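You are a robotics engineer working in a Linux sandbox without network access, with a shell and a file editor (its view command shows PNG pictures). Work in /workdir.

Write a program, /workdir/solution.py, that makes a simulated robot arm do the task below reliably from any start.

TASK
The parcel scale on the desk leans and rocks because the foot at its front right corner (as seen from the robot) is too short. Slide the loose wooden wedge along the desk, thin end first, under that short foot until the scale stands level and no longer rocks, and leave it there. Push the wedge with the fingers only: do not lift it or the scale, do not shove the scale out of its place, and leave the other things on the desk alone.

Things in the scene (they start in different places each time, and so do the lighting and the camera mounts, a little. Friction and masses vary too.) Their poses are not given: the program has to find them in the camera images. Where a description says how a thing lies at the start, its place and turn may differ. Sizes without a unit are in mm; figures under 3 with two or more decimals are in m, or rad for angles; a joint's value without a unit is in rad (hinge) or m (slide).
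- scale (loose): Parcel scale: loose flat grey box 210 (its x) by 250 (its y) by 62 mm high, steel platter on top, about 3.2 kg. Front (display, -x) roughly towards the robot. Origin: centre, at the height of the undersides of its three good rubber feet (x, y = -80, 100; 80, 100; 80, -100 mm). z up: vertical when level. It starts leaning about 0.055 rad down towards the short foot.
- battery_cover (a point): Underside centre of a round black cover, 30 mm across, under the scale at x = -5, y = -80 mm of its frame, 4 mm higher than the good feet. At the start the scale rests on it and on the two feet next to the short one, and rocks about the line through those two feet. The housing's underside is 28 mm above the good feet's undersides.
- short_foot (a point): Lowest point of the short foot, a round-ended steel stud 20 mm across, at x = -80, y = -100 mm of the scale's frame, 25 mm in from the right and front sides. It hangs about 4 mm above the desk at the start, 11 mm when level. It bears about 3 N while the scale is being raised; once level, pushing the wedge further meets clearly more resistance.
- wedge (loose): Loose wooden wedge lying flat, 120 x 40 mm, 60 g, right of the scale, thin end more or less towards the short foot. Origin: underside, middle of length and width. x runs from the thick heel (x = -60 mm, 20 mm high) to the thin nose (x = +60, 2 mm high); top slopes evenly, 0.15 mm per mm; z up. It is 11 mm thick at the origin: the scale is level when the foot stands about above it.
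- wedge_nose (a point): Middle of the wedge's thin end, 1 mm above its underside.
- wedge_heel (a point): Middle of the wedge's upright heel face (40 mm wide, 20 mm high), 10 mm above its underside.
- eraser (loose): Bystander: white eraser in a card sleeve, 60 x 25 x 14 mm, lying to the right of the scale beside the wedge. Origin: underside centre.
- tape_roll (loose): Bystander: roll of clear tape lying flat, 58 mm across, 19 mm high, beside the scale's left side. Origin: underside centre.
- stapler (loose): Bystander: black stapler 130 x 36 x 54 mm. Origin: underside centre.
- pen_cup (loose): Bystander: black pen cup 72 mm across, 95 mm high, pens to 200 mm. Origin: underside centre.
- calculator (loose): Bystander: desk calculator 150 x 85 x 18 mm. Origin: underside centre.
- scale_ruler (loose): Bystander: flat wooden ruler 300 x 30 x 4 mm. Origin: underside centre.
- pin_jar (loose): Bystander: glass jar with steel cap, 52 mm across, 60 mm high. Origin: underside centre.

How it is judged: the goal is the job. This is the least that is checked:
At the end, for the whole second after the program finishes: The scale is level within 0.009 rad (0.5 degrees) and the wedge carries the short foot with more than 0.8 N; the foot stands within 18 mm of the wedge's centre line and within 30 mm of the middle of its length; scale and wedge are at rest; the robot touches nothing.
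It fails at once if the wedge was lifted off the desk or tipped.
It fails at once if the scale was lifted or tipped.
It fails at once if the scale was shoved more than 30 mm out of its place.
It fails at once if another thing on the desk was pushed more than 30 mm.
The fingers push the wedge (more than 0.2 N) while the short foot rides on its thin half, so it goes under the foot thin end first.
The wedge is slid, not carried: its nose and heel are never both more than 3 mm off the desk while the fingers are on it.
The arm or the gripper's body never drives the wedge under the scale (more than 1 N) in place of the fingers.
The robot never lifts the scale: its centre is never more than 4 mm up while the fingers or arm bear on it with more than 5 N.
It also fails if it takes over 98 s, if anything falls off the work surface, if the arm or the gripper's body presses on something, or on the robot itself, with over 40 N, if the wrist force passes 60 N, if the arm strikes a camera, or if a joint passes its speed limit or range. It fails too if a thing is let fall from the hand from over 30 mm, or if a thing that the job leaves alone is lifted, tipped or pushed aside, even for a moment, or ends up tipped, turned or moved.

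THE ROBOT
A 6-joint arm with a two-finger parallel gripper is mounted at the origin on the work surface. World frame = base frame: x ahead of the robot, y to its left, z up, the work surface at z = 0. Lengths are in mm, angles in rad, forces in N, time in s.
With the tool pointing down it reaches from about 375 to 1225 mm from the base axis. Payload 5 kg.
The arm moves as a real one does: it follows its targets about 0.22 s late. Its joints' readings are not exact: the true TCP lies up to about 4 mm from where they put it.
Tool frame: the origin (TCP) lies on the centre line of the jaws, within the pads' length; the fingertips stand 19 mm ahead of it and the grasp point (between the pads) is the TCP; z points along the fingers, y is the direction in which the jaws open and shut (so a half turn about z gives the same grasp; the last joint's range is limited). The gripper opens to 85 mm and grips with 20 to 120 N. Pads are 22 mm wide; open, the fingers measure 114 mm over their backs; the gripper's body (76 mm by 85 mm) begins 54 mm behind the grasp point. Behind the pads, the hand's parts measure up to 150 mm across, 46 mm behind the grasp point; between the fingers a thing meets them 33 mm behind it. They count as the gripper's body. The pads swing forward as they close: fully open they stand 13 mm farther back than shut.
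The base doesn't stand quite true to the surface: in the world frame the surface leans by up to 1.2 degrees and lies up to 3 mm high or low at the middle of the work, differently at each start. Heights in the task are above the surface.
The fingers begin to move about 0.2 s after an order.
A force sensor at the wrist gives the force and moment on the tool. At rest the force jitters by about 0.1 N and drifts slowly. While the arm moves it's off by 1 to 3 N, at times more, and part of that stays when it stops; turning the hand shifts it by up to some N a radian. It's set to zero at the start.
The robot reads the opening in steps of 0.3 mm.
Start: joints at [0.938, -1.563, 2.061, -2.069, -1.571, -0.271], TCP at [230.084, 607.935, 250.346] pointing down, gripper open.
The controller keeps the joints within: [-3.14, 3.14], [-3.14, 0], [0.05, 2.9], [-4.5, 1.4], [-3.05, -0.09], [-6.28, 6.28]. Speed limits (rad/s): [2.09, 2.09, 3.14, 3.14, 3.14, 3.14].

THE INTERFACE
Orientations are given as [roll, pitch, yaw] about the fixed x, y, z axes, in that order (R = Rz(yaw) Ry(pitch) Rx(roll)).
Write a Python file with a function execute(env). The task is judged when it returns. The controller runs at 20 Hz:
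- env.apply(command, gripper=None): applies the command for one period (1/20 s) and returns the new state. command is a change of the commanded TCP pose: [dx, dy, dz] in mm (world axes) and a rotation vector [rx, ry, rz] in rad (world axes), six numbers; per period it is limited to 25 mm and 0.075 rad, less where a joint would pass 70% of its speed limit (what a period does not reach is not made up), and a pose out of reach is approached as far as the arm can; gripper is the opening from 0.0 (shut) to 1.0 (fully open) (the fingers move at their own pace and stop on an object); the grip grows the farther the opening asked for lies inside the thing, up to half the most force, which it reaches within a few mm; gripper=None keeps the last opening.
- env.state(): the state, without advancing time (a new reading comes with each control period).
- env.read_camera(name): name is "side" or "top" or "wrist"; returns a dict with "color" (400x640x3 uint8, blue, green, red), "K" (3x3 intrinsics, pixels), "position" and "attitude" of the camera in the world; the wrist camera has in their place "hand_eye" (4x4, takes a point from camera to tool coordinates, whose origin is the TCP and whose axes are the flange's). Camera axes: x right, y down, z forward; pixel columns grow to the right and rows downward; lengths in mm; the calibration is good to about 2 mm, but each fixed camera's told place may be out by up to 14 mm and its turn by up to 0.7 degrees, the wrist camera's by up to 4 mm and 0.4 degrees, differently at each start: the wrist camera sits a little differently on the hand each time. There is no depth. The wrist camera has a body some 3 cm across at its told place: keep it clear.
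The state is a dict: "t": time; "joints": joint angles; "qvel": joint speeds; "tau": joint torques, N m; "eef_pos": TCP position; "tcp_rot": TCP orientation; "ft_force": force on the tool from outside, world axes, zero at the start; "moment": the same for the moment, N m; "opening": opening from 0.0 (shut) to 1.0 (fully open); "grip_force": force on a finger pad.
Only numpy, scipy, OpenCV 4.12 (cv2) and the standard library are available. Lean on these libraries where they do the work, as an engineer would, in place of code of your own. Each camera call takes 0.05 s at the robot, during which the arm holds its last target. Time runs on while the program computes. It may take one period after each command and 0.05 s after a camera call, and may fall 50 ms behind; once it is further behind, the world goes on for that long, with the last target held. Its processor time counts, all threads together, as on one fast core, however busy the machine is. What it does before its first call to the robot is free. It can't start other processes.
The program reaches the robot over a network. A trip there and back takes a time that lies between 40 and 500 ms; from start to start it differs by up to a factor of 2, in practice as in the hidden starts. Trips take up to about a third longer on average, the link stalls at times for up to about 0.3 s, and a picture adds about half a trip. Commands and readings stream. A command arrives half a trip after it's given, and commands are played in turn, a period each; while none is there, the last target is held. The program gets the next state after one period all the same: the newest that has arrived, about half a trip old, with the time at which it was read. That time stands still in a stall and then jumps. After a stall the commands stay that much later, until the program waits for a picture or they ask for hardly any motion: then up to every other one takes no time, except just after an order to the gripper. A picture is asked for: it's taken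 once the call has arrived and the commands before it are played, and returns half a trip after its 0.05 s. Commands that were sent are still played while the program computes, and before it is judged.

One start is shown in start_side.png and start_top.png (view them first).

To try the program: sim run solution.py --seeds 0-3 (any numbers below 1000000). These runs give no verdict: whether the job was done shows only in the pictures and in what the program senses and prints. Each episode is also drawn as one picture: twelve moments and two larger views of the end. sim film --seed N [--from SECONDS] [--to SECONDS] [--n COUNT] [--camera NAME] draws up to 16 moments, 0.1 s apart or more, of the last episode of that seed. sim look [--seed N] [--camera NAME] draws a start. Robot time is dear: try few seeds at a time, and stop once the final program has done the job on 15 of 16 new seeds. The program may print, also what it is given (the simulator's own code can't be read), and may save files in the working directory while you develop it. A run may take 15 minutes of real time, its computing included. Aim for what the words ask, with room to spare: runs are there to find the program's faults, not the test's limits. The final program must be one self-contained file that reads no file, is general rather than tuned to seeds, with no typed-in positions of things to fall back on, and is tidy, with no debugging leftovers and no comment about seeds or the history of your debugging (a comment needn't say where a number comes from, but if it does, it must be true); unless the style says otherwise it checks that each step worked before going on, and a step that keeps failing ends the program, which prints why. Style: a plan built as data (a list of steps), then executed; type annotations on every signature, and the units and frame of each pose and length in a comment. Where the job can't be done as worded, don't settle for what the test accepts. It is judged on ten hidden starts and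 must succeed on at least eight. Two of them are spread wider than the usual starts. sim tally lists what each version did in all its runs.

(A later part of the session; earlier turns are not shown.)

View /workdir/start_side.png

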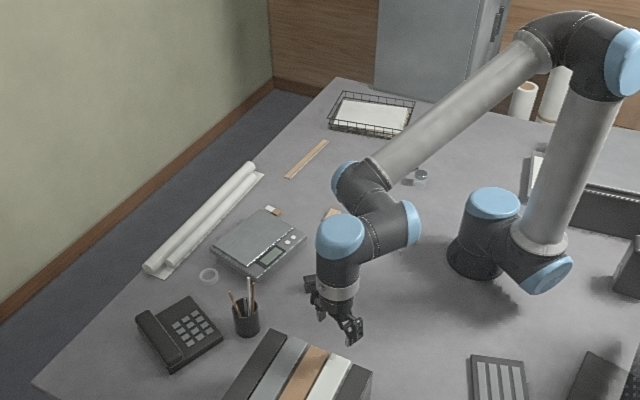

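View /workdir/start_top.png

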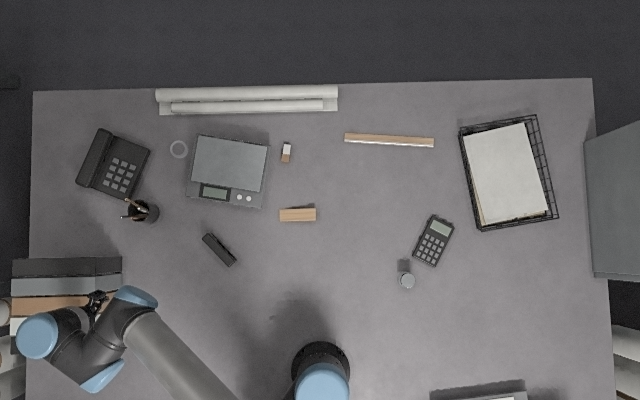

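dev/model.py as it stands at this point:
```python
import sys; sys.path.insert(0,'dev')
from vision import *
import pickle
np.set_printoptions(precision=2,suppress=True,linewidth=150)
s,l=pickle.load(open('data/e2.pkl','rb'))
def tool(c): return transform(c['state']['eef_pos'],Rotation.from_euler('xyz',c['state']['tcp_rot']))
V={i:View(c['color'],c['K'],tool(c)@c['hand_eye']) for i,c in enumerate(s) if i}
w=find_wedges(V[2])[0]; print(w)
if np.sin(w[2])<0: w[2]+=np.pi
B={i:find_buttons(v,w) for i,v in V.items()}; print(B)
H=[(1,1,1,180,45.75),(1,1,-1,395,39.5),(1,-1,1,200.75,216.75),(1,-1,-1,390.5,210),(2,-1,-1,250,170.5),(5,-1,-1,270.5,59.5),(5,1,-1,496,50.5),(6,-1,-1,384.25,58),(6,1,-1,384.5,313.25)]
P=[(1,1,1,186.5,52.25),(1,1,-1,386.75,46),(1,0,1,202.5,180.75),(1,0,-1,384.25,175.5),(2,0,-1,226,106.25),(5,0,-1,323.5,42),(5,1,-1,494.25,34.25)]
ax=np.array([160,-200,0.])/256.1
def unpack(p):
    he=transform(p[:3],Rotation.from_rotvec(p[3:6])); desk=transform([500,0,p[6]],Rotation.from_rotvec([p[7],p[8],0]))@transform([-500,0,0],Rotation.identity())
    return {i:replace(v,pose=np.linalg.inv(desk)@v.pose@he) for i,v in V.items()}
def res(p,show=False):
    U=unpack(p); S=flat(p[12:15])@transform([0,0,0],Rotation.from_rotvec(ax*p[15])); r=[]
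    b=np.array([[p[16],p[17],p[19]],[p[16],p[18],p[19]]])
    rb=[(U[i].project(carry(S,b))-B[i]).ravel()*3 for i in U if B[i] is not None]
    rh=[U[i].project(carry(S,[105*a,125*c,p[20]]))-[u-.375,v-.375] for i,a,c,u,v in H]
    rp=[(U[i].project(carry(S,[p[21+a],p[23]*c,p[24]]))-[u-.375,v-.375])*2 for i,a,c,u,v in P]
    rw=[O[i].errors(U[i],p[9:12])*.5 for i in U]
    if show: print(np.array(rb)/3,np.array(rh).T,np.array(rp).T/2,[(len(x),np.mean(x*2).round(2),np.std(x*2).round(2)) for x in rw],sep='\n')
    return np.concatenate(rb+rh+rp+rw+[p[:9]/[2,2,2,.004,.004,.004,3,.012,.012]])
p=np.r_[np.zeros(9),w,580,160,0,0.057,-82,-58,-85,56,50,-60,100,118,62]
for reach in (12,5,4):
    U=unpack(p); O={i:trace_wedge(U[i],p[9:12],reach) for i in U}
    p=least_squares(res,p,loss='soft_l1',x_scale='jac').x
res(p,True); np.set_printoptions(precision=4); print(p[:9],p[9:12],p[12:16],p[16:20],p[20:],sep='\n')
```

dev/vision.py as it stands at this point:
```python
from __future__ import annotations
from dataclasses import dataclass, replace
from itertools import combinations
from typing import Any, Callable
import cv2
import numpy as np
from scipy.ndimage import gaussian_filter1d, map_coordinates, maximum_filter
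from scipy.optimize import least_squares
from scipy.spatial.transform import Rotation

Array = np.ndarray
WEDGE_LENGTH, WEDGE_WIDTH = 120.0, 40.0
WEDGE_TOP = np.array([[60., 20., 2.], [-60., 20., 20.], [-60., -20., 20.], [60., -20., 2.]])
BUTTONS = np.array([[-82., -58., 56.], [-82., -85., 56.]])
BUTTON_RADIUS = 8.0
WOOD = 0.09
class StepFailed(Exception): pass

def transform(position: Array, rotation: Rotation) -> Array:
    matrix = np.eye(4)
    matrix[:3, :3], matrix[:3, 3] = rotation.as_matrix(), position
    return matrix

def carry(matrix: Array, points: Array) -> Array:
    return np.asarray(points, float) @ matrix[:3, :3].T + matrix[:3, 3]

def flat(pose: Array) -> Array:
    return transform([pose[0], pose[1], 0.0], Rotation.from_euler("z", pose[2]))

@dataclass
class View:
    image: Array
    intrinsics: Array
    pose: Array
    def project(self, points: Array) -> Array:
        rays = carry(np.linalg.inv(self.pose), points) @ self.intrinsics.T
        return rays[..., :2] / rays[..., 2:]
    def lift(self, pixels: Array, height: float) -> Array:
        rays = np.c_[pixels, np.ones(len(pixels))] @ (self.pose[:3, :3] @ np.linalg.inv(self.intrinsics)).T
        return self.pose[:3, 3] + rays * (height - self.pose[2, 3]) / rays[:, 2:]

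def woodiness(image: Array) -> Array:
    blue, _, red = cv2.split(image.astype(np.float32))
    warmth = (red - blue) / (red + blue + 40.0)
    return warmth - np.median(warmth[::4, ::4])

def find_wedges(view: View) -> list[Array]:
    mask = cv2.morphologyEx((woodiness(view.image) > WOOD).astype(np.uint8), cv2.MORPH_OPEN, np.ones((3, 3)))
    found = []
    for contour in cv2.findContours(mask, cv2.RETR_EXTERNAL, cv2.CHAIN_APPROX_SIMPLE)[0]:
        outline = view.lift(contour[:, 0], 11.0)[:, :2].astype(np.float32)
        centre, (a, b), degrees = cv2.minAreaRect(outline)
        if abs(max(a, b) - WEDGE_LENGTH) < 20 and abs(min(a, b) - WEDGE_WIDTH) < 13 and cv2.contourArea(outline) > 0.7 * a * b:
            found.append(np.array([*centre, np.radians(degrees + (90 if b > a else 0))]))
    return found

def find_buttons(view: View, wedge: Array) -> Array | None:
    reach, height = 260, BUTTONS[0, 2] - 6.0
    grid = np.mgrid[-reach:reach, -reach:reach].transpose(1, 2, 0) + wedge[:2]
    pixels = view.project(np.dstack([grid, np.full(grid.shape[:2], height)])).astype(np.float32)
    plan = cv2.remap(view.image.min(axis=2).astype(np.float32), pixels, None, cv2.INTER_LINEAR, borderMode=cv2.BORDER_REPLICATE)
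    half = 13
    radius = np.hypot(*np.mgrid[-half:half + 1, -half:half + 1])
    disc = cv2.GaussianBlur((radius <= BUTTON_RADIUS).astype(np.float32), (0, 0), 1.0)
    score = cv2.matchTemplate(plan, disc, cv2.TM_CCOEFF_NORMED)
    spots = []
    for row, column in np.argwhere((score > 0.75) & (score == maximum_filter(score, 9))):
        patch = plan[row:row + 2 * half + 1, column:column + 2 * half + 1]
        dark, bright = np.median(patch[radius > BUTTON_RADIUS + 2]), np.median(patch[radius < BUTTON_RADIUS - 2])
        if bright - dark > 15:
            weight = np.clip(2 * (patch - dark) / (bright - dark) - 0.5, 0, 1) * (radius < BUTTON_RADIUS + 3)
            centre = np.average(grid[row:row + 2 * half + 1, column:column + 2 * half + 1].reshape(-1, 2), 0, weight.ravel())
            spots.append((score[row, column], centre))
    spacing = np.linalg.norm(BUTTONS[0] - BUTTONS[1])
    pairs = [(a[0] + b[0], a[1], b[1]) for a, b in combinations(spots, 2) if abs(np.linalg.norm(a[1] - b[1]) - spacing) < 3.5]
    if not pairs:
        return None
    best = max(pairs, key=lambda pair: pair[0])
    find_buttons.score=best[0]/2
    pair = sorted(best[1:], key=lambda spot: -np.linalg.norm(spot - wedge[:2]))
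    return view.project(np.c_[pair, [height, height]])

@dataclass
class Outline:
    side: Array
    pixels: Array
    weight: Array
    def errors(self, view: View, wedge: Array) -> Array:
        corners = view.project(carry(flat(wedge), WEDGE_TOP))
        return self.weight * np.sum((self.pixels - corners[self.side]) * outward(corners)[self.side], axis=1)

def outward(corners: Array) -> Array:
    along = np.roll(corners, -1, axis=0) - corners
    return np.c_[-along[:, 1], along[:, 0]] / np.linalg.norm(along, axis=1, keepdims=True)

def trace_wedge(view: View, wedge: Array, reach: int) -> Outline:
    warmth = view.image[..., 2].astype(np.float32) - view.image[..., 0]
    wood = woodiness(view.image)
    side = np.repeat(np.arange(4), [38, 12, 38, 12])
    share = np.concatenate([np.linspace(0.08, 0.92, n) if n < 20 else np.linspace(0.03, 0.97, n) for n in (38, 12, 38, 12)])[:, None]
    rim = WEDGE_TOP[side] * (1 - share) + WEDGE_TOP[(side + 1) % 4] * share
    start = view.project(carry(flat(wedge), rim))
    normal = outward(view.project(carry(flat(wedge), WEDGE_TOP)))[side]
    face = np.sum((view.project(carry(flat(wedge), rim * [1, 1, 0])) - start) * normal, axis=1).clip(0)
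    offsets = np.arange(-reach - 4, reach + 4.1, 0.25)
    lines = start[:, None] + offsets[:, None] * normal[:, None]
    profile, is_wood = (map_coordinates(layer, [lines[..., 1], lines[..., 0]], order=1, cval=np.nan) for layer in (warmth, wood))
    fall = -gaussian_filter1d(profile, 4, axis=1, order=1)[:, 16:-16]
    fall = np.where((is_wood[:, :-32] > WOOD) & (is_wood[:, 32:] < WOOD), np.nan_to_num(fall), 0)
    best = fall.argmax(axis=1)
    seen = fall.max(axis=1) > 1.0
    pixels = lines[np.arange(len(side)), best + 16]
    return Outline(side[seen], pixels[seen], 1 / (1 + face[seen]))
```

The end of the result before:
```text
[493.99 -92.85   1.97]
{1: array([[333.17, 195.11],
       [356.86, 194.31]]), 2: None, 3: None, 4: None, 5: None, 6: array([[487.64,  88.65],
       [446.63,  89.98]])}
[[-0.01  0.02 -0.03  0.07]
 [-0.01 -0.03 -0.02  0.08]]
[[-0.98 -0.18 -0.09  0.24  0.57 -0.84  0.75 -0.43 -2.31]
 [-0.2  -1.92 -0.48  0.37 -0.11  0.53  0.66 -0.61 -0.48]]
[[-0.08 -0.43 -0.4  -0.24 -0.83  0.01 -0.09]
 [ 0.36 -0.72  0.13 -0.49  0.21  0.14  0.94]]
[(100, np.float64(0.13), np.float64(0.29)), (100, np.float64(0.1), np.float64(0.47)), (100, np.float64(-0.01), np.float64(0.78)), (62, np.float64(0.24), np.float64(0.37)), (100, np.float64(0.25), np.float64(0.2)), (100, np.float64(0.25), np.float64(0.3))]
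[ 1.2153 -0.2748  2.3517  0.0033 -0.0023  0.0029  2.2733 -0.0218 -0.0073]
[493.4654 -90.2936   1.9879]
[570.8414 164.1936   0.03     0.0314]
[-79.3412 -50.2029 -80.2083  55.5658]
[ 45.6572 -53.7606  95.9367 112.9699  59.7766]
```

```bash
cd /workdir; sed -i 's/^BUTTONS = .*/BUTTONS = np.array([[-80., -50., 56.], [-80., -80., 56.]])/; s/^BUTTON_RADIUS = .*/BUTTON_RADIUS = 8.7/' dev/vision.py; python3 dev/model.py; sed 's/ax\*p\[15\]/ax*.057/' dev/model.py > dev/model2.py; python3 dev/model2.py | tail -18
```

```text
[493.99 -92.85   1.97]
{1: array([[333.17, 195.11],
       [356.86, 194.32]]), 2: array([[148.26, 142.55],
       [187.69, 141.29]]), 3: array([[187.84,  18.38],
       [213.68,  41.99]]), 4: array([[288.08,  13.89],
       [287.97,  34.37]]), 5: None, 6: array([[487.65,  88.65],
       [446.63,  89.98]])}
[[-0.16  0.12 -0.06  0.15]
 [-0.36  1.1  -0.4   1.04]
 [ 0.33 -0.33  0.31 -0.56]
 [ 1.71  0.19  1.53  0.06]
 [-0.38 -0.52 -0.63 -0.4 ]]
[[-1.15 -0.13 -0.15  0.23  0.7  -0.84  0.82 -0.5  -2.49]
 [-0.29 -1.96 -0.42  0.32 -0.01  0.53  0.7  -0.52 -0.6 ]]
[[-0.11 -0.44 -0.38 -0.28 -0.74  0.09 -0.08]
 [ 0.35 -0.68  0.13 -0.56  0.31  0.13  0.96]]
[(100, np.float64(0.13), np.float64(0.27)), (100, np.float64(0.04), np.float64(0.48)), (100, np.float64(-0.04), np.float64(0.8)), (62, np.float64(0.23), np.float64(0.37)), (100, np.float64(0.25), np.float64(0.26)), (100, np.float64(0.23), np.float64(0.26))]
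[ 1.2564 -1.0383  2.5379  0.0013 -0.0022  0.0014  2.5771 -0.0194 -0.0069]
[493.6165 -90.2362   1.9893]
[570.5113 164.2836   0.0316   0.0311]
[-79.8299 -50.0187 -80.2567  53.6776]
[ 44.9423 -53.7201  95.8804 112.8957  58.9732]
       [213.68,  41.99]]), 4: array([[288.08,  13.89],
       [287.97,  34.37]]), 5: None, 6: array([[487.65,  88.65],
       [446.63,  89.98]])}
[[-0.12  0.12 -0.11  0.13]
 [-0.34  1.11 -0.42  1.04]
 [ 0.36 -0.34  0.3  -0.51]
 [ 1.73  0.1   1.53  0.12]
 [-0.4  -0.53 -0.62 -0.43]]
[[-1.67  0.11 -0.14 -0.02  0.95 -0.91  0.76 -0.78 -2.46]
 [-0.33 -1.71 -0.33  0.15 -0.07  0.63  0.76 -0.69 -0.52]]
[[-0.29 -0.33 -0.22 -0.5  -0.67  0.06 -0.08]
 [ 0.3  -0.47  0.12 -0.7   0.3   0.11  0.84]]
[(100, np.float64(0.09), np.float64(0.3)), (100, np.float64(0.04), np.float64(0.51)), (100, np.float64(-0.04), np.float64(0.79)), (62, np.float64(0.29), np.float64(0.38)), (100, np.float64(0.24), np.float64(0.27)), (100, np.float64(0.24), np.float64(0.25))]
[ 1.371  -0.9064  2.3305  0.0016 -0.0026  0.0016  1.803  -0.0291  0.0019]
[493.4853 -90.277    1.9875]
[   570.9897    164.6484      0.0302 -88271.6007]
[-79.469  -50.0035 -80.1556  58.0656]
[ 48.4971 -53.29    96.0933 112.6804  62.5321]
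```

```bash
cd /workdir; python3 - <<'E'
t=open('dev/model.py').read()
t=t.replace("def unpack(p):","""@dataclass
class DV(View):
    k: tuple=(0,0,0,0)
    def project(self,pts):
        c=carry(np.linalg.inv(self.pose),pts); n=c[...,:2]/c[...,2:]
        n=n*(1+self.k[0])*(1+self.k[1]*(n**2).sum(-1,keepdims=True))
        return n*self.intrinsics[0,0]+self.intrinsics[:2,2]+np.array(self.k[2:])
def unpack(p):""")
t=t.replace("replace(v,pose=np.linalg.inv(desk)@v.pose@he)","DV(v.image,v.intrinsics,np.linalg.inv(desk)@v.pose@he,p[25:29])")
t=t.replace("118,62]","118,62,0,0,0,0]").replace("[p[:9]/","[p[25:29]/[.02,.1,3,3],p[:9]/")
t=t.replace("O[i].errors(U[i],p[9:12])*.5 for i in U]","O[i].errors(U[i],p[9:12])*.5 for i in U]").replace("print(B)","")
t+="""
U=unpack(p)
for i in U:
    e=O[i].errors(U[i],p[9:12]); print(i,[ (e[O[i].side==k].mean().round(2).item(),O[i].weight[O[i].side==k].mean().round(2).item()) for k in range(4)])
"""
open('dev/model3.py','w').write(t)
E
python3 dev/model3.py 2>/dev/null
```

```text
[493.99 -92.85   1.97]
[[-0.13  0.12 -0.15  0.17]
 [-0.22  0.92 -0.28  0.92]
 [ 0.26 -0.57  0.31 -0.66]
 [ 1.79  0.19  1.61  0.07]
 [-0.31 -0.63 -0.67 -0.39]]
[[-1.03 -0.16 -0.09  0.09  0.61 -0.88  1.16 -0.4  -2.88]
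 [-0.54 -2.17 -0.46  0.42  0.04  0.58  0.42 -0.56 -0.96]]
[[-0.06 -0.4  -0.36 -0.34 -0.69  0.07 -0.02]
 [ 0.44 -0.55  0.13 -0.45  0.26  0.22  0.71]]
[(100, np.float64(0.07), np.float64(0.31)), (100, np.float64(0.03), np.float64(0.49)), (100, np.float64(0.01), np.float64(0.72)), (62, np.float64(0.27), np.float64(0.38)), (100, np.float64(0.29), np.float64(0.21)), (100, np.float64(0.18), np.float64(0.24))]
[ 1.1592 -0.7267  3.0408 -0.0003 -0.0038  0.0021  2.7237 -0.0155 -0.0069]
[493.6094 -90.1647   1.9886]
[570.5422 164.1286   0.0305   0.0229]
[-79.9208 -50.2211 -80.3691  52.2362]
[ 43.8006 -53.8808  95.4698 113.0154  57.8749  -0.0034   0.0121  -0.768    1.0523]
1 [(-0.16, 1.0), (-0.21, 1.0), (0.44, 0.32), (-0.09, 0.81)]
2 [(-0.22, 1.0), (0.53, 1.0), (0.43, 0.44), (-0.93, 1.0)]
3 [(0.69, 0.43), (-1.26, 1.0), (-0.45, 1.0), (0.59, 1.0)]
4 [(0.14, 0.65), (nan, nan), (0.22, 1.0), (0.65, 1.0)]
5 [(0.41, 1.0), (0.49, 1.0), (0.24, 0.58), (-0.15, 0.95)]
6 [(-0.01, 1.0), (0.4, 1.0), (0.34, 0.7), (0.0, 0.98)]
```

```bash
cd /workdir; sed -i 's/^BUTTONS = .*/BUTTONS = np.array([[-80., -50., 57.], [-80., -80., 57.]])/' dev/vision.py; cat > dev/dist.py <<'E'
import sys; sys.path.insert(0,'dev')
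from vision import *
import time
np.set_printoptions(precision=0,suppress=True,linewidth=150)
K=np.array([[490.0485,0,313.5157],[0,490.0485,206.6792],[0,0,1]])
T=transform([405.8573,-26.8736,1613.2331],Rotation.from_euler('xyz',[-3.0504,0.0107,-1.5838]))
for i in range(48):
    v=View(cv2.imread(f'looks/top_{i}.png'),K,T); W=find_wedges(v)
    if len(W)!=1: print(i,'wedges',W); continue
    w=W[0]; t=time.time();b=find_buttons(v,w);t=time.time()-t
    if b is None: print(i,'nobuttons'); continue
    b=v.lift(b,51)[:,:2]; u=(b[0]-b[1])/np.linalg.norm(b[0]-b[1]); f=b.mean(0)-u*32; n=np.array([u[1],-u[0]])
    h=np.array([np.cos(w[2]),np.sin(w[2])]); h*=np.sign(h@u); nose=w[:2]+60*h-f
    a=np.degrees(np.arctan2(h@n,h@u)); need=np.degrees(np.arctan2(-nose@n,-nose@u))
    print(i,f'{find_buttons.score:.2f} {t:.3f}',w[:2],np.array([nose@n,nose@u]),f'head {a:.0f} need {need:.0f} turn {need-a:.0f}  yaw {np.degrees(np.arctan2(n[1],n[0])):.0f}')
E
python3 dev/dist.py
```

```text
0 0.97 0.216 [465. -74.] [  5. -71.] head -11 need -4 turn 7  yaw -12
1 0.95 0.042 [ 632. -149.] [ -3. -81.] head 5 need 2 turn -2  yaw 13
2 0.96 0.041 [ 522. -141.] [ 23. -78.] head 19 need -17 turn -36  yaw -11
3 0.95 0.038 [ 548. -125.] [ -3. -86.] head 16 need 2 turn -14  yaw 1
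4 0.96 0.042 [ 571. -180.] [ 22. -86.] head 13 need -14 turn -28  yaw -12
5 0.96 0.041 [ 585. -125.] [ -2. -87.] head 18 need 1 turn -17  yaw -4
6 0.96 0.038 [435. -22.] [ 35. -77.] head 9 need -24 turn -34  yaw -3
7 0.97 0.037 [506.  28.] [-24. -72.] head -13 need 18 turn 31  yaw -8
8 0.97 0.038 [632.  68.] [ 29. -83.] head 7 need -19 turn -26  yaw 6
9 0.96 0.290 [ 655. -168.] [ -7. -73.] head -18 need 5 turn 24  yaw 9
10 0.95 0.040 [ 499. -211.] [-11. -92.] head -15 need 7 turn 22  yaw -10
11 0.95 0.038 [ 491. -124.] [  2. -69.] head 16 need -2 turn -18  yaw -11
12 0.97 0.041 [528. -17.] [  8. -89.] head 16 need -5 turn -21  yaw -8
13 0.96 0.039 [503.   9.] [ -1. -72.] head 20 need 1 turn -19  yaw -5
14 0.96 0.038 [ 533. -203.] [ -4. -80.] head -9 need 3 turn 12  yaw 9
15 0.96 0.041 [491.  20.] [  9. -89.] head 4 need -6 turn -9  yaw -12
16 0.95 0.038 [ 551. -257.] [ -9. -96.] head -15 need 5 turn 21  yaw -2
17 0.95 0.039 [438. -64.] [-19. -85.] head -6 need 13 turn 18  yaw -4
18 0.96 0.040 [505. -30.] [ 25. -77.] head -4 need -18 turn -14  yaw -12
19 0.96 0.045 [545. -18.] [-11. -72.] head -2 need 8 turn 11  yaw -11
20 0.96 0.038 [513. -81.] [-27. -96.] head -25 need 16 turn 40  yaw 1
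21 0.96 0.036 [482.  27.] [ 27. -70.] head 18 need -21 turn -39  yaw -9
22 0.97 0.038 [ 589. -100.] [-21. -74.] head -16 need 16 turn 32  yaw 5
23 0.95 0.038 [ 493. -155.] [ 18. -67.] head 13 need -15 turn -27  yaw -11
24 0.96 0.037 [448. -65.] [ 22. -85.] head 18 need -15 turn -33  yaw -1
25 0.96 0.044 [ 522. -107.] [-38. -89.] head -12 need 23 turn 35  yaw -1
26 0.96 0.041 [ 480. -250.] [ 40. -80.] head 18 need -26 turn -44  yaw 5
27 0.95 0.039 [539. -96.] [ 35. -72.] head 14 need -26 turn -40  yaw -5
28 0.94 0.039 [ 539. -160.] [-40. -89.] head -19 need 24 turn 43  yaw -13
29 0.97 0.038 [ 496. -197.] [ -17. -100.] head 1 need 10 turn 9  yaw -5
30 0.96 0.038 [559. -63.] [ 29. -71.] head 15 need -22 turn -37  yaw 4
31 0.97 0.040 [517.  -2.] [ 13. -93.] head 16 need -8 turn -24  yaw -3
32 0.95 0.039 [574.  11.] [  1. -69.] head -9 need -1 turn 8  yaw -3
33 0.97 0.036 [ 582. -184.] [ -2. -88.] head -6 need 1 turn 7  yaw -7
34 0.96 0.037 [477. -46.] [-20. -73.] head -19 need 16 turn 34  yaw 4
35 0.96 0.038 [ 568. -241.] [ -37. -100.] head -19 need 20 turn 39  yaw 13
36 0.96 0.038 [617. -91.] [ -9. -81.] head -15 need 6 turn 21  yaw -3
37 0.97 0.039 [ 610. -184.] [  7. -88.] head 17 need -4 turn -22  yaw 7
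38 0.96 0.038 [586. -78.] [ 18. -92.] head -1 need -11 turn -11  yaw 3
39 0.95 0.039 [ 529. -177.] [ 18. -71.] head 16 need -14 turn -30  yaw -4
40 0.95 0.037 [ 501. -146.] [ 17. -68.] head 7 need -14 turn -21  yaw -10
41 0.96 0.039 [570.  -1.] [ 12. -87.] head -5 need -8 turn -2  yaw 9
42 0.96 0.039 [511. -51.] [-36. -67.] head -14 need 28 turn 42  yaw 4
43 0.96 0.039 [ 497. -147.] [ 14. -92.] head 10 need -9 turn -19  yaw 9
44 0.95 0.039 [486. -93.] [ -7. -74.] head 9 need 5 turn -4  yaw 14
45 0.96 0.044 [ 505. -236.] [ -2. -75.] head -5 need 2 turn 7  yaw 8
46 0.96 0.037 [ 543. -186.] [ 11. -96.] head -13 need -7 turn 7  yaw 4
47 0.96 0.041 [ 480. -195.] [  6. -94.] head -18 need -4 turn 14  yaw -8
```

```bash
cd /workdir; cat > solution.py <<'E'
"""Level the parcel scale by sliding the wedge under its short foot.

The foot is hidden under the housing, so it is located from the scale's two white buttons.
The wedge is turned towards the foot between two fingers that stand just clear of its sides,
and then pushed by the heel until the resistance rises. It is never gripped.

Lengths are in mm, angles in rad, forces in N, times in s. Frames:
  world  the robot's base frame.
  desk   the world frame, tilted and raised so that the desk's surface is z = 0.
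  scale, wedge, tool, camera  as in the task description.
A pose is a 4x4 matrix. A placing is [x, y, yaw] of a thing on the desk, in the desk frame.
"""
from __future__ import annotations

from dataclasses import dataclass, field
from itertools import combinations
from typing import Any, Callable

import cv2
import numpy as np
from scipy.ndimage import gaussian_filter1d, map_coordinates, maximum_filter
from scipy.optimize import least_squares
from scipy.spatial.transform import Rotation

Array = np.ndarray

# The wedge: mm, wedge frame. The corners of its top run anticlockwise from the nose's left.
WEDGE_LENGTH, WEDGE_WIDTH, WEDGE_MID_HEIGHT = 120.0, 40.0, 11.0
WEDGE_TOP = np.array([[60.0, 20.0, 2.0], [-60.0, 20.0, 20.0], [-60.0, -20.0, 20.0], [60.0, -20.0, 2.0]])
WOOD_WARMTH = 0.09  # least value of woodiness() on wood

# The scale: mm, scale frame. The buttons' tops were measured in wrist pictures.
SHORT_FOOT = np.array([-80.0, -100.0, 11.0])
BUTTONS = np.array([[-80.0, -50.0, 57.0], [-80.0, -80.0, 57.0]])
BUTTON_RADIUS = 8.7
ROCKING_AXIS = np.array([160.0, -200.0, 0.0]) / np.hypot(160.0, 200.0)  # unit vector
START_LEAN = 0.056  # rad about ROCKING_AXIS

# The hand: mm, tool frame.
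FULL_OPENING, PAD_WIDTH = 85.0, 22.0
GAPS, TIP_REACH = [0.0, 20.0, 43.0, 56.0, 85.0], [19.0, 19.0, 17.0, 14.7, 6.0]  # tips' z by jaw gap
WIDE_GAP, TURN_GAP, PUSH_GAP = 56.0, 43.0, 18.0

# Where the fingertips work: mm, wedge frame.
TURN_X, TURN_Z = -40.0, 6.0  # astride the thick end
PUSH_Z, STAND_OFF = 9.0, 8.0  # height of the tips' middle, and their first gap to the heel
HOVER_Z = 45.0
PUSH_TILT = 0.2  # rad that the hand leans back, away from the scale

# Where the foot has to be: mm, wedge frame.
AIM_TOLERANCE, TRACK_TOLERANCE = 3.0, 11.0  # |y| after the turn, and during the push
CREEP_FROM, CREEP_TO = 14.0, -5.0  # x over which the rise in resistance is felt for
STRIDE = 25.0  # mm pushed between two pictures

PERIOD = 0.05  # s
TRAVEL_SPEED, NEAR_SPEED, PUSH_SPEED, CREEP_SPEED = 380.0, 50.0, 30.0, 2.0  # peak mm/s
TRAVEL_SPIN, TURN_SPIN = 1.35, 0.45  # peak rad/s
BUMP_FORCE, SEATED_FORCE = 20.0, 30.0  # N: a collision; the rise that shows the scale is level
LEVEL_TOLERANCE = 0.009  # rad
LAST_START = 85.0  # s after which no step is tried again


class StepFailed(Exception):
    """A step's check did not hold."""


def require(condition: bool, why: str) -> None:
    if not condition:
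        raise StepFailed(why)


# ---------------------------------------------------------------- geometry

def make_pose(position: Array, rotvec: Array = (0.0, 0.0, 0.0)) -> Array:
    """Pose from a position (mm) and a rotation vector (rad), both in the parent frame."""
    pose = np.eye(4)
    pose[:3, :3], pose[:3, 3] = Rotation.from_rotvec(rotvec).as_matrix(), position
    return pose


def rpy_pose(position: Array, rpy: Array) -> Array:
    """Pose from a position (mm) and roll, pitch, yaw (rad), both in the parent frame."""
    return make_pose(position, Rotation.from_euler("xyz", rpy).as_rotvec())


def carry(pose: Array, points: Array) -> Array:
    """Points (mm) taken from the pose's own frame to its parent frame."""
    return np.asarray(points, float) @ pose[:3, :3].T + pose[:3, 3]


def offset(start: Array, end: Array) -> Array:
    """Shift (mm) and rotation vector (rad) from one pose to another, in their parent frame."""
    turn = Rotation.from_matrix(end[:3, :3] @ start[:3, :3].T)
    return np.r_[end[:3, 3] - start[:3, 3], turn.as_rotvec()]


def placed(placing: Array) -> Array:
    """Pose, in the desk frame, of a thing lying flat."""
    return make_pose([placing[0], placing[1], 0.0], [0.0, 0.0, placing[2]])


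def scale_pose(placing: Array, lean: float) -> Array:
    """Pose, in the desk frame, of the scale leaning (rad) towards its short foot."""
    return placed(placing) @ make_pose(np.zeros(3), ROCKING_AXIS * lean)


def bearing(vector: Array) -> float:
    return float(np.arctan2(vector[1], vector[0]))


def hand_pose(placing: Array, x: float, z: float, gap: float, tilt: float = 0.0) -> Array:
    """Tool pose (desk frame) with the fingertips' middle at (x, 0, z) mm of a wedge's frame."""
    tips = placed(placing) @ rpy_pose([x, 0.0, z], [np.pi, -tilt, 0.0])
    return tips @ make_pose([0.0, 0.0, -np.interp(gap, GAPS, TIP_REACH)])


# ---------------------------------------------------------------- vision

@dataclass
class View:
    image: Array
    intrinsics: Array
    pose: Array  # of the camera, desk frame

    def project(self, points: Array) -> Array:
        """Pixels of points (mm, desk frame)."""
        rays = carry(np.linalg.inv(self.pose), points) @ self.intrinsics.T
        return rays[..., :2] / rays[..., 2:]

    def lift(self, pixels: Array, height: float) -> Array:
        """Points (mm, desk frame) seen at the pixels, at a height (mm) above the desk."""
        rays = np.c_[pixels, np.ones(len(pixels))] @ (self.pose[:3, :3] @ np.linalg.inv(self.intrinsics)).T
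        return self.pose[:3, 3] + rays * (height - self.pose[2, 3]) / rays[:, 2:]


@dataclass
class Outline:
    """Pixels found on the edges of the wedge's top."""
    edge: Array  # index of the WEDGE_TOP corner at which each pixel's edge begins
    pixels: Array
    weight: Array

    def errors(self, view: View, wedge: Array) -> Array:
        """Weighted distances (pixels) to the edges of a wedge at the given placing."""
        corners = view.project(carry(placed(wedge), WEDGE_TOP))
        return self.weight * np.sum((self.pixels - corners[self.edge]) * outward(corners)[self.edge], axis=1)


def outward(corners: Array) -> Array:
    """Outward unit normals of the edges between the pictured corners of the wedge's top."""
    along = np.roll(corners, -1, axis=0) - corners
    return np.c_[-along[:, 1], along[:, 0]] / np.linalg.norm(along, axis=1, keepdims=True)


def woodiness(image: Array) -> Array:
    """How much warmer in colour each pixel is than the mostly grey picture."""
    blue, _, red = cv2.split(image.astype(np.float32))
    warmth = (red - blue) / (red + blue + 40.0)
    return warmth - np.median(warmth[::4, ::4])


def find_wedges(view: View) -> list[Array]:
    """Rough placings of the wedge-sized patches of wood; either end may be the nose."""
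    mask = cv2.morphologyEx(np.uint8(woodiness(view.image) > WOOD_WARMTH), cv2.MORPH_OPEN, np.ones((3, 3)))
    found = []
    for contour in cv2.findContours(mask, cv2.RETR_EXTERNAL, cv2.CHAIN_APPROX_SIMPLE)[0]:
        rim = np.float32(view.lift(contour[:, 0], WEDGE_MID_HEIGHT)[:, :2])  # mm, desk frame
        centre, (a, b), degrees = cv2.minAreaRect(rim)
        sized = abs(max(a, b) - WEDGE_LENGTH) < 20.0 and abs(min(a, b) - WEDGE_WIDTH) < 14.0
        if sized and cv2.contourArea(rim) > 0.7 * a * b:
            found.append(np.array([*centre, np.radians(degrees + (90.0 if b > a else 0.0))]))
    return found


def nose_towards(wedge: Array, point: Array) -> Array:
    """The wedge's placing, with the end nearer to a point (mm, desk frame) as its nose."""
    backwards = np.cos(bearing(point[:2] - wedge[:2]) - wedge[2]) < 0.0
    return wedge + [0.0, 0.0, np.pi * backwards]


def button_height(lean: float) -> float:
    """Height (mm) of the buttons above the desk."""
    return float(carry(scale_pose(np.zeros(3), lean), BUTTONS)[:, 2].mean())


def find_buttons(view: View, wedge: Array, lean: float) -> Array | None:
    """Pixels of the two buttons near the wedge, in the order of BUTTONS."""
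    reach, half = 280, 13  # mm: half sizes of the searched square and of the template
    height = button_height(lean)
    grid = np.mgrid[-reach:reach, -reach:reach].transpose(1, 2, 0) + wedge[:2]  # mm, desk frame
    pixels = np.float32(view.project(np.dstack([grid, np.full(grid.shape[:2], height)])))
    plan = cv2.remap(np.float32(view.image.min(axis=2)), pixels, None, cv2.INTER_LINEAR,
                     borderMode=cv2.BORDER_REPLICATE)
    radius = np.hypot(*np.mgrid[-half:half + 1, -half:half + 1])
    disc = cv2.GaussianBlur(np.float32(radius <= BUTTON_RADIUS), (0, 0), 1.0)
    score = cv2.matchTemplate(plan, disc, cv2.TM_CCOEFF_NORMED)
    spots = []
    for row, column in np.argwhere((score > 0.75) & (score == maximum_filter(score, 9))):
        window = np.s_[row:row + 2 * half + 1, column:column + 2 * half + 1]
        dark = np.median(plan[window][radius > BUTTON_RADIUS + 2.0])
        bright = np.median(plan[window][radius < BUTTON_RADIUS - 2.0])
        if bright - dark > 15.0:
            white = np.clip(2.0 * (plan[window] - dark) / (bright - dark) - 0.5, 0.0, 1.0) * (radius < half - 1)
            spots.append((score[row, column], np.average(grid[window].reshape(-1, 2), 0, white.ravel())))
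    spacing = np.linalg.norm(BUTTONS[0] - BUTTONS[1])
    pairs = [(a[0] + b[0], a[1], b[1]) for a, b in combinations(spots, 2)
             if abs(np.linalg.norm(a[1] - b[1]) - spacing) < 3.5]
    if not pairs:
        return None
    _, *centres = max(pairs, key=lambda pair: pair[0])
    centres.sort(key=lambda centre: -np.linalg.norm(centre - wedge[:2]))
    return view.project(np.c_[centres, [height, height]])


def trace_wedge(view: View, wedge: Array, reach: int) -> Outline:
    """Seek the wood's edge within `reach` pixels of where the wedge's placing puts it."""
    counts = (38, 12, 38, 12)
    edge = np.repeat(np.arange(4), counts)
    share = np.concatenate([np.arange(1, n + 1) / (n + 1) for n in counts])[:, None]
    rim = WEDGE_TOP[edge] * (1.0 - share) + WEDGE_TOP[(edge + 1) % 4] * share  # mm, wedge frame
    start = view.project(carry(placed(wedge), rim))
    normal = outward(view.project(carry(placed(wedge), WEDGE_TOP)))[edge]
    fine, margin = 4, 16  # samples per pixel; samples from the edge to plain wood or plain desk
    steps = np.arange(-reach * fine - margin, reach * fine + margin + 1) / fine
    lines = start[:, None] + steps[:, None] * normal[:, None]
    layers = np.float32(view.image[..., 2]) - view.image[..., 0], woodiness(view.image)
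    colour, wood = (map_coordinates(layer, [lines[..., 1], lines[..., 0]], order=1, cval=np.nan) for layer in layers)
    fall = -gaussian_filter1d(colour, fine, axis=1, order=1)[:, margin:-margin]
    leaves_wood = (wood[:, :-2 * margin] > WOOD_WARMTH) & (wood[:, 2 * margin:] < WOOD_WARMTH)
    fall = np.where(leaves_wood, np.nan_to_num(fall), 0.0)
    seen = fall.max(axis=1) > 0.6
    pixels = lines[np.arange(len(edge)), fall.argmax(axis=1) + margin]
    # A side face in sight blurs the edge above it by its own width (pixels).
    face = np.sum((view.project(carry(placed(wedge), rim * [1, 1, 0])) - start) * normal, axis=1).clip(0.0)
    return Outline(edge[seen], pixels[seen], 1.0 / (1.0 + face[seen]))


def track_wedge(view: View, guess: Array) -> Array:
    """Placing of the wedge, of which only a part need be in sight, from a guess near it."""
    wedge = guess
    for reach in (30, 12, 5):
        outline = trace_wedge(view, wedge, reach)
        require(len(outline.edge) >= 12, "the wedge is not where it was expected")
        wedge = least_squares(lambda p: np.r_[outline.errors(view, p), (p - guess) / [10.0, 10.0, 0.3]],
                              wedge, loss="soft_l1", x_scale=[1.0, 1.0, 0.02]).x
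    require(np.median(np.abs(outline.errors(view, wedge))) < 1.5, "the wood in sight does not fit the wedge")
    return wedge


# ---------------------------------------------------------------- robot

class Arm:
    """Smooth, force-guarded moves. Its methods take and give tool poses in the desk frame."""

    def __init__(self, env: Any) -> None:
        self.env = env
        self.state = env.state()
        self.command = self.reading()  # tool pose last asked for, world frame
        self.desk = np.eye(4)  # pose of the desk frame, world frame
        self.hand_eye = env.read_camera("wrist")["hand_eye"]  # camera pose, tool frame

    def reading(self) -> Array:
        """Measured tool pose, world frame."""
        return rpy_pose(self.state["eef_pos"], self.state["tcp_rot"])

    @property
    def pose(self) -> Array:
        return np.linalg.inv(self.desk) @ self.command

    def tick(self, change: Array = np.zeros(6), gap: float | None = None) -> None:
        """One control period: a change (mm, rad, world frame) and a jaw gap (mm)."""
        self.state = self.env.apply(change, None if gap is None else gap / FULL_OPENING)
        position = self.command[:3, 3] + change[:3]
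        self.command = make_pose(np.zeros(3), change[3:]) @ self.command
        self.command[:3, 3] = position

    def move(self, goal: Array, speed: float = TRAVEL_SPEED, spin: float = TRAVEL_SPIN,
             gap: float | None = None, settle: bool = True) -> None:
        """Go straight to a pose, at no more than `speed` (mm/s) and `spin` (rad/s)."""
        change = offset(self.command, self.desk @ goal)
        seconds = 1.5 * max(np.linalg.norm(change[:3]) / speed, np.linalg.norm(change[3:]) / spin, 0.3)
        phase = np.linspace(0.0, 1.0, int(seconds / PERIOD) + 2)
        force = self.state["ft_force"]
        for share in np.diff(phase ** 2 * (3.0 - 2.0 * phase)):
            self.tick(change * share, gap)
            if np.linalg.norm(self.state["ft_force"] - force) > BUMP_FORCE:
                self.tick(offset(self.command, self.reading()).clip(-0.04, 0.04) * [0, 0, 0, 1, 1, 1])
                raise StepFailed("the hand met something in its way")
        if settle:
            self.settle()

    def settle(self) -> None:
        """Wait until the readings show the arm still at the commanded pose."""
        for _ in range(60):
            self.tick()
            error = offset(self.reading(), self.command)
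            there = np.linalg.norm(error[:3]) < 0.6 and np.linalg.norm(error[3:]) < 0.002
            if there and np.abs(self.state["qvel"]).max() < 0.005:
                return
        self.command = self.reading()
        raise StepFailed("the arm did not reach its pose")

    def set_gap(self, gap: float) -> None:
        """Move the jaws to a gap (mm)."""
        for _ in range(60):
            self.tick(gap=gap)
            if abs(self.state["opening"] * FULL_OPENING - gap) < 1.0:
                return
        raise StepFailed("the fingers did not reach their opening")

    def look(self) -> View:
        """A wrist picture; the arm must be still."""
        shot = self.env.read_camera("wrist")
        self.tick()
        return View(shot["color"], shot["K"], np.linalg.inv(self.desk) @ self.reading() @ self.hand_eye)


# ---------------------------------------------------------------- the job

@dataclass(frozen=True)
class Station:
    """A place from which the wrist camera sees both the buttons and the wedge."""
    yaw: float  # rad of the hand from the scale's x axis
    tilt: float  # rad that the hand leans back
    target: tuple[float, float, float]  # mm, camera frame: where to bring LANDMARK_MIDDLE


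LANDMARK_MIDDLE = np.array([-80.0, -160.0, 30.0])  # mm, scale frame: between buttons and wedge
STATIONS = [
    Station(np.pi, 0.35, (0.0, -60.0, 320.0)),
    Station(0.3, 0.0, (0.0, -60.0, 320.0)),
    Station(np.pi / 2, 0.35, (-20.0, -25.0, 340.0)),
]


@dataclass
class Job:
    """What is known so far."""
    arm: Arm
    scale: Array = field(default_factory=lambda: np.zeros(3))  # placing
    wedge: Array = field(default_factory=lambda: np.zeros(3))  # placing
    stations: list[Array] = field(default_factory=list)  # tool poses, world frame
    cameras: list[Array] = field(default_factory=list)  # fitted camera poses there, desk frame

    def foot(self, lean: float = START_LEAN) -> Array:
        """The short foot: mm, desk frame."""
        return carry(scale_pose(self.scale, lean), SHORT_FOOT)

    def foot_on_wedge(self, lean: float = START_LEAN) -> Array:
        """The short foot's x and y: mm, wedge frame."""
        return carry(np.linalg.inv(placed(self.wedge)), self.foot(lean))[:2]

    def track(self) -> None:
        self.wedge = track_wedge(self.arm.look(), self.wedge)

    def ahead(self, distance: float) -> Array:
        """The tool pose (desk frame) a distance (mm) further along the hand's heading."""
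        heading = bearing(self.arm.pose[:, 0])
        return make_pose([distance * np.cos(heading), distance * np.sin(heading), 0.0]) @ self.arm.pose


def locate(job: Job) -> None:
    """Find the wedge and the scale roughly, in the top camera."""
    shot = job.arm.env.read_camera("top")
    view = View(shot["color"], shot["K"], rpy_pose(shot["position"], shot["attitude"]))
    for wedge in find_wedges(view):
        pixels = find_buttons(view, wedge, START_LEAN)
        if pixels is not None:
            inner, outer = view.lift(pixels, button_height(START_LEAN))
            yaw = bearing(inner - outer) - np.pi / 2
            origin = outer - carry(scale_pose([0.0, 0.0, yaw], START_LEAN), BUTTONS[1])
            job.scale = np.r_[origin[:2], yaw]
            job.wedge = nose_towards(wedge, job.foot())
            return
    raise StepFailed("the top camera shows no wedge beside a scale")


def travel(job: Job) -> None:
    """Plan the camera stations and go over the things on the desk to above the first."""
    arm = job.arm
    job.stations = []
    for station in STATIONS:
        pose = placed(job.scale) @ rpy_pose(LANDMARK_MIDDLE, [np.pi, -station.tilt, station.yaw])
        job.stations.append(arm.desk @ pose @ make_pose(-carry(arm.hand_eye, station.target)))
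    lifted, above = arm.pose, job.stations[0].copy()
    lifted[2, 3] = above[2, 3] = 320.0  # mm, desk frame: well above the pens
    arm.move(lifted, gap=WIDE_GAP, settle=False)
    arm.move(above, settle=False)


def visit(arm: Arm, station: Array) -> View:
    """The wrist picture from a tool pose (world frame)."""
    arm.move(np.linalg.inv(arm.desk) @ station)
    return arm.look()


def survey(job: Job) -> None:
    """Fit the wedge, the scale, the desk's surface and the camera's mount to the stations' pictures."""
    arm = job.arm
    views = [visit(arm, station) for station in job.stations]
    tools = [arm.desk @ view.pose @ np.linalg.inv(arm.hand_eye) for view in views]  # world frame
    buttons = [find_buttons(view, job.wedge, START_LEAN) for view in views]
    require(sum(pixels is not None for pixels in buttons) >= 2, "the scale's buttons were not seen twice")
    near = [w for view in views for w in find_wedges(view) if np.linalg.norm(w[:2] - job.wedge[:2]) < 60.0]
    require(bool(near), "the wrist camera does not show the wedge")
    middle = np.r_[near[0][:2], 0.0]  # mm, world frame: the point about which the desk leans

    # Unknowns, after the two placings, with their likely sizes (mm, rad): the desk's height and
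    # lean, the error in the camera's mount, and the arm's own error at each station.
    spread = np.r_[2.5, 0.012, 0.012, [2.0] * 3, [0.003] * 3, [0.7] * 3 * len(views)]

    def frames(p: Array) -> tuple[Array, Array, list[View]]:
        desk = make_pose(middle + [0.0, 0.0, p[6]], [p[7], p[8], 0.0]) @ make_pose(-middle)
        hand_eye = arm.hand_eye @ make_pose(p[9:12], p[12:15])
        moved = [View(view.image, view.intrinsics, np.linalg.inv(desk) @ make_pose(error) @ tool @ hand_eye)
                 for view, tool, error in zip(views, tools, p[15:].reshape(-1, 3))]
        return desk, hand_eye, moved

    def residuals(p: Array) -> Array:
        return np.r_[misfit(frames(p)[2], outlines, buttons, p[:3], p[3:6], START_LEAN), p[6:] / spread]

    unknowns = np.r_[nose_towards(near[0], job.foot()), job.scale, np.zeros(len(spread))]
    for reach in (14, 5):
        outlines = [trace_wedge(view, unknowns[:3], reach) for view in frames(unknowns)[2]]
        fit = least_squares(residuals, unknowns, loss="soft_l1", f_scale=2.0, x_scale="jac", max_nfev=25)
        unknowns = fit.x
    require(len(fit.fun) > 120 and np.sqrt(np.mean(fit.fun ** 2)) < 1.0, "the pictures do not agree")
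    job.wedge, job.scale = unknowns[:3], unknowns[3:6]
    arm.desk, arm.hand_eye, views = frames(unknowns)
    job.cameras = [view.pose for view in views]
    print("DEV survey", unknowns.round(3), np.sqrt(np.mean(fit.fun ** 2)), [b is not None for b in buttons])


def misfit(views: list[View], outlines: list[Outline], buttons: list[Array | None],
           wedge: Array, scale: Array, lean: float) -> Array:
    """Weighted pixel errors of the wedge's and the scale's placings in several pictures."""
    tops = carry(scale_pose(scale, lean), BUTTONS)  # mm, desk frame
    errors = [0.5 * outline.errors(view, wedge) for view, outline in zip(views, outlines)]
    errors += [3.0 * (view.project(tops) - seen).ravel() for view, seen in zip(views, buttons) if seen is not None]
    return np.concatenate(errors)


def aim(job: Job) -> None:
    """Turn the wedge about its thick end until it points at the foot."""
    arm = job.arm
    arm.move(hand_pose(job.wedge, TURN_X, HOVER_Z, WIDE_GAP), gap=WIDE_GAP)
    job.track()
    if abs(job.foot_on_wedge()[1]) < AIM_TOLERANCE:
        return
    arm.move(hand_pose(job.wedge, TURN_X, TURN_Z, TURN_GAP), NEAR_SPEED)
    try:
        arm.set_gap(TURN_GAP)
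        pivot = carry(placed(job.wedge), [TURN_X, 0.0, 0.0])  # mm, desk frame
        for _ in range(5):
            aside = job.foot_on_wedge() - [TURN_X, 0.0]
            if abs(aside[1]) < AIM_TOLERANCE / 2:
                break
            turn = make_pose(pivot, [0.0, 0.0, bearing(aside)]) @ make_pose(-pivot)
            arm.move(turn @ arm.pose, spin=TURN_SPIN)
            job.wedge = np.r_[carry(turn, [*job.wedge[:2], 0.0])[:2], job.wedge[2] + bearing(aside)]
            job.track()
            print("DEV turn", arm.state["t"], job.foot_on_wedge(), bearing(arm.pose[:, 0]) - job.wedge[2], arm.state["opening"] * 85, arm.state["grip_force"], arm.state["ft_force"])
    finally:
        arm.set_gap(WIDE_GAP)
        arm.move(make_pose([0.0, 0.0, HOVER_Z - TURN_Z]) @ arm.pose, 2 * NEAR_SPEED)
    job.track()
    miss = job.foot_on_wedge()[1]
    require(abs(miss) < AIM_TOLERANCE, f"the wedge points {miss:.1f} mm past the foot")


HEEL_CONTACT_X = -WEDGE_LENGTH / 2 - PAD_WIDTH / 2 * np.cos(PUSH_TILT)  # mm, wedge frame


def get_behind(job: Job) -> None:
    """Lower the nearly shut fingers just behind the heel."""
    arm, x = job.arm, HEEL_CONTACT_X - STAND_OFF
    arm.move(hand_pose(job.wedge, x, HOVER_Z, PUSH_GAP, PUSH_TILT), gap=PUSH_GAP)
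    arm.set_gap(PUSH_GAP)
    job.track()
    arm.move(hand_pose(job.wedge, x, PUSH_Z, PUSH_GAP, PUSH_TILT), NEAR_SPEED)
    job.track()
    miss = job.foot_on_wedge()[1]
    require(abs(miss) < 2 * AIM_TOLERANCE, f"the wedge points {miss:.1f} mm past the foot")


def slide(job: Job) -> None:
    """Push the wedge under the foot, a stride at a time, until the scale is almost level."""
    arm = job.arm
    for _ in range(12):
        x, y = job.foot_on_wedge()
        tips = carry(np.linalg.inv(placed(job.wedge)) @ arm.pose, [0.0, 0.0, TIP_REACH[0]])  # mm, wedge frame
        print("DEV slide", arm.state["t"], x, y, tips - [HEEL_CONTACT_X, 0, 0], bearing(arm.pose[:, 0]) - job.wedge[2], arm.state["ft_force"])
        require(abs(y) < TRACK_TOLERANCE, f"the wedge has strayed {y:.1f} mm from the foot")
        require(tips[0] < HEEL_CONTACT_X + 7.0, "the fingers have slipped off the heel")
        if x < CREEP_FROM + 2.0:
            return
        stride = min(STRIDE, x - CREEP_FROM)
        arm.move(job.ahead(stride), PUSH_SPEED)
        pushed = np.clip(stride + tips[0] - HEEL_CONTACT_X, 0.0, stride)
        job.wedge[:2] = carry(placed(job.wedge), [pushed, 0.0, 0.0])[:2]
        job.track()
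    raise StepFailed("the wedge does not advance")


def seat(job: Job) -> None:
    """Creep on until the resistance rises, as it does once the scale stands on all four feet."""
    arm = job.arm
    step = offset(arm.command, arm.desk @ job.ahead(CREEP_SPEED * PERIOD))  # world frame
    back = -step[:3] / np.linalg.norm(step[:3])
    forces = []
    for _ in range(int((job.foot_on_wedge()[0] - CREEP_TO) / (CREEP_SPEED * PERIOD))):
        arm.tick(step)
        forces.append(arm.state["ft_force"] @ back)
        if len(forces) > 45 and np.mean(forces[-3:]) > np.median(forces[20:40]) + SEATED_FORCE:
            break
    print("DEV creep", job.foot_on_wedge()[0], np.round(forces[::5], 1))
    job.wedge[:2] = carry(placed(job.wedge), [len(forces) * CREEP_SPEED * PERIOD, 0.0, 0.0])[:2]
    arm.settle()
    job.track()
    print("DEV seated", job.foot_on_wedge(0.0))


def withdraw(job: Job) -> None:
    """Back off the heel, then rise clear of the scale."""
    arm = job.arm
    arm.move(job.ahead(-15.0), NEAR_SPEED, settle=False)
    arm.move(make_pose([0.0, 0.0, 130.0]) @ job.ahead(-15.0), gap=PUSH_GAP, settle=False)


def inspect(job: Job) -> None:
    """Measure from the survey's stations how the scale leans and where the foot stands."""
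    views = [visit(job.arm, station) for station in job.stations[:0:-1]]
    for view, camera in zip(views, job.cameras[:0:-1]):
        view.pose = camera
    buttons = [find_buttons(view, job.wedge, 0.0) for view in views]
    require(all(pixels is not None for pixels in buttons), "the scale's buttons were not seen twice")
    outlines = [trace_wedge(view, job.wedge, 8) for view in views]
    start = np.r_[job.wedge, job.scale, 0.0]
    found = least_squares(lambda p: misfit(views, outlines, buttons, p[:3], p[3:6], p[6]),
                          start, loss="soft_l1", x_scale="jac").x
    shift = np.linalg.norm(found[3:5] - job.scale[:2])  # mm
    job.wedge, job.scale, lean = found[:3], found[3:6], found[6]
    x, y = job.foot_on_wedge(lean)
    print(f"lean {lean:.4f} rad; foot at x {x:.1f}, y {y:.1f} mm on the wedge; scale shifted {shift:.1f} mm")
    require(abs(lean) < LEVEL_TOLERANCE, "the scale is not level")
    require(abs(y) < TRACK_TOLERANCE, "the foot is near the wedge's edge")


@dataclass(frozen=True)
class Step:
    name: str
    action: Callable[[Job], None]  # raises StepFailed if it did not work
    attempts: int = 1


PLAN = [
    Step("find the wedge and the scale", locate, 3),
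    Step("travel to them", travel),
    Step("survey them closely", survey, 2),
    Step("aim the wedge at the foot", aim, 3),
    Step("get behind the heel", get_behind),
    Step("slide the wedge under the foot", slide),
    Step("seat the wedge", seat),
    Step("withdraw", withdraw),
    Step("inspect the result", inspect, 2),
]


def execute(env: Any) -> None:
    job = Job(Arm(env))
    env.job = job
    for step in PLAN:
        for _ in range(step.attempts):
            try:
                step.action(job)
                print("DEV", step.name, job.arm.state["t"])
                break
            except StepFailed as failure:
                print(f"{step.name}: {failure}")
        else:
            print(f"Stopped: could not {step.name}.")
            return
    print("Done: the scale stands level on the wedge.")
E
cat > dev/mk.py <<'E'
import sys
src=open('/workdir/solution.py').read()
src=src.replace("def execute(env: Any)","def execute0(env: Any)")
src+='''
import pickle
TOUCH=%s
class Rec:
    def __init__(s,env): s.e=env; s.log=[]; s.shots=[]
    def state(s): return s.e.state()
    def apply(s,c,g=None):
        st=s.e.apply(c,g); s.log.append((np.array(c),g,st)); return st
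    def read_camera(s,n):
        c=s.e.read_camera(n); s.shots.append((n,len(s.log),c)); return c
_Job=Job
JOBS=[]
def Job(a):
    j=_Job(a); JOBS.append(j); return j
def execute(env):
    np.set_printoptions(precision=3,suppress=True,linewidth=200)
    r=Rec(env)
    try:
        execute0(r)
        job=JOBS[-1]; arm=job.arm
        if TOUCH:
            for x,gap in ((-110,18.),(-230,43.)):
                arm.move(hand_pose(job.wedge,x,60,gap),gap=gap); arm.move(hand_pose(job.wedge,x,5,gap),80)
                f0=arm.state['ft_force'][2]; tr=[]
                for k in range(80):
                    arm.tick(np.array([0,0,-.15,0,0,0]))
                    z=carry(np.linalg.inv(arm.desk)@arm.reading(),[0,0,np.interp(gap,GAPS,TIP_REACH)])[2]
                    f=arm.state['ft_force'][2]-f0; tr.append((z,f))
                    if f>2: break
                print('TOUCH',x,gap,np.round(tr[-4:],2).tolist())
                arm.move(hand_pose(job.wedge,x,60,gap),settle=False)
    finally:
        c=r.shots[1][2]; pickle.dump((r.shots,r.log),open('/workdir/data/run_%%d.pkl'%%int(c['position'][0]*100),'wb')); print('saved',int(c['position'][0]*100))
''' % ('touch' in sys.argv)
open('/workdir/dev/run.py','w').write(src)
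E
python3 dev/mk.py touch; sim run dev/run.py --seeds 20
```

```text
seed 20: stopped at 52.43 s: the program stopped with an error, or used up its computing time (52.43 s, 0.27 s of it while the program computed)
  peaks (forces smoothed over 0.04 s; joint_speed as a share of its limit): {'wrist_N': 8.18, 'joint_speed': 0.57}
  printed:
    Traceback (most recent call last):
      File "/workdir/dev/run.py", line 606, in execute
        arm.move(hand_pose(job.wedge,x,60,gap),gap=gap); arm.move(hand_pose(job.wedge,x,5,gap),80)
        ~~~~~~~~^^^^^^^^^^^^^^^^^^^^^^^^^^^^^^^^^^^^^^^
      File "/workdir/dev/run.py", line 290, in move
        self.settle()
        ~~~~~~~~~~~^^
      File "/workdir/dev/run.py", line 301, in settle
        raise StepFailed("the arm did not reach its pose")
    program.StepFailed: the arm did not reach its pose
    DEV find the wedge and the scale 0.0
    DEV travel to them 3.5167
    DEV survey [494.045 -90.619   1.989 571.525 164.887   0.032   3.818  -0.017   0.001   0.231  -0.516   2.486   0.002   0.002  -0.     -0.351  -0.122  -0.618  -0.181   0.344  -0.089   0.56   -0.219   0.437] 0.2473176549054891 [True, True, True]
    DEV survey them closely 11.875
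    DEV turn 18.0 [146.485 -25.184] -0.1361766920905063 43.09320843091334 0.13016141283515026 [-0.354  0.205  0.052]
    DEV turn 19.3917 [148.241   0.138] -0.13584996548266104 43.09320843091334 0.12965050639650144 [0.106 0.267 0.012]
    DEV aim the wedge at the foot 21.2917
    DEV get behind the heel 24.8667
    DEV slide 24.8667 147.94554352755665 -0.28790124731398237 [-8.288  0.084  9.   ] 0.0009205810681498505 [-0.044  0.106 -0.022]
    DEV slide 26.7583 131.7737550307036 -0.7560870418930676 [0.542 0.119 9.   ] -0.0014566328691107966 [ 0.094 -0.221  0.202]
    DEV slide 28.65 106.78267564511812 -0.7835360460828724 [0.551 0.193 9.   ] -0.002235846366211325 [0.375 0.097 0.487]
    DEV slide 30.6667 81.86142372777961 -0.6405996591946632 [0.629 0.177 9.   ] -0.0015546144108864457 [-0.261 -0.434  0.114]
    DEV slide 32.5667 56.80429654544202 -0.625644541925169 [0.572 0.214 9.   ] -0.0020320420081558765 [ 0.004 -0.18  -0.16 ]
    DEV slide 34.6667 31.981196402074037 -0.4827136928694813 [0.749 0.315 9.   ] -0.0021226708436177244 [ 0.101 -2.    -0.013]
    DEV slide 36.3833 14.183589928298133 -0.447043631572285 [0.933 0.282 9.   ] -0.0017576885037635659 [ 0.089 -1.769  0.512]
    DEV slide the wedge under the foot 36.3833
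    DEV creep 14.183589928298133 [1.9 2.1 1.8 1.9 1.8 1.9 1.6 1.3 1.5 1.6 1.7 1.9 2.  1.9 1.7 1.7 1.8 1.7 2.  2.1 2.3 2.4 2.9 3.3 3.4 3.5 4.  4.3 4.4 5.  5.2 5.6 6.  6.4 6.8 7.  7.  7.6 8. ]
    seat the wedge: the arm did not reach its pose
    Stopped: could not seat the wedge.
    saved 39514
seed 20 drawn, picture: /workdir/pics/film_4_20.png
1 run
```

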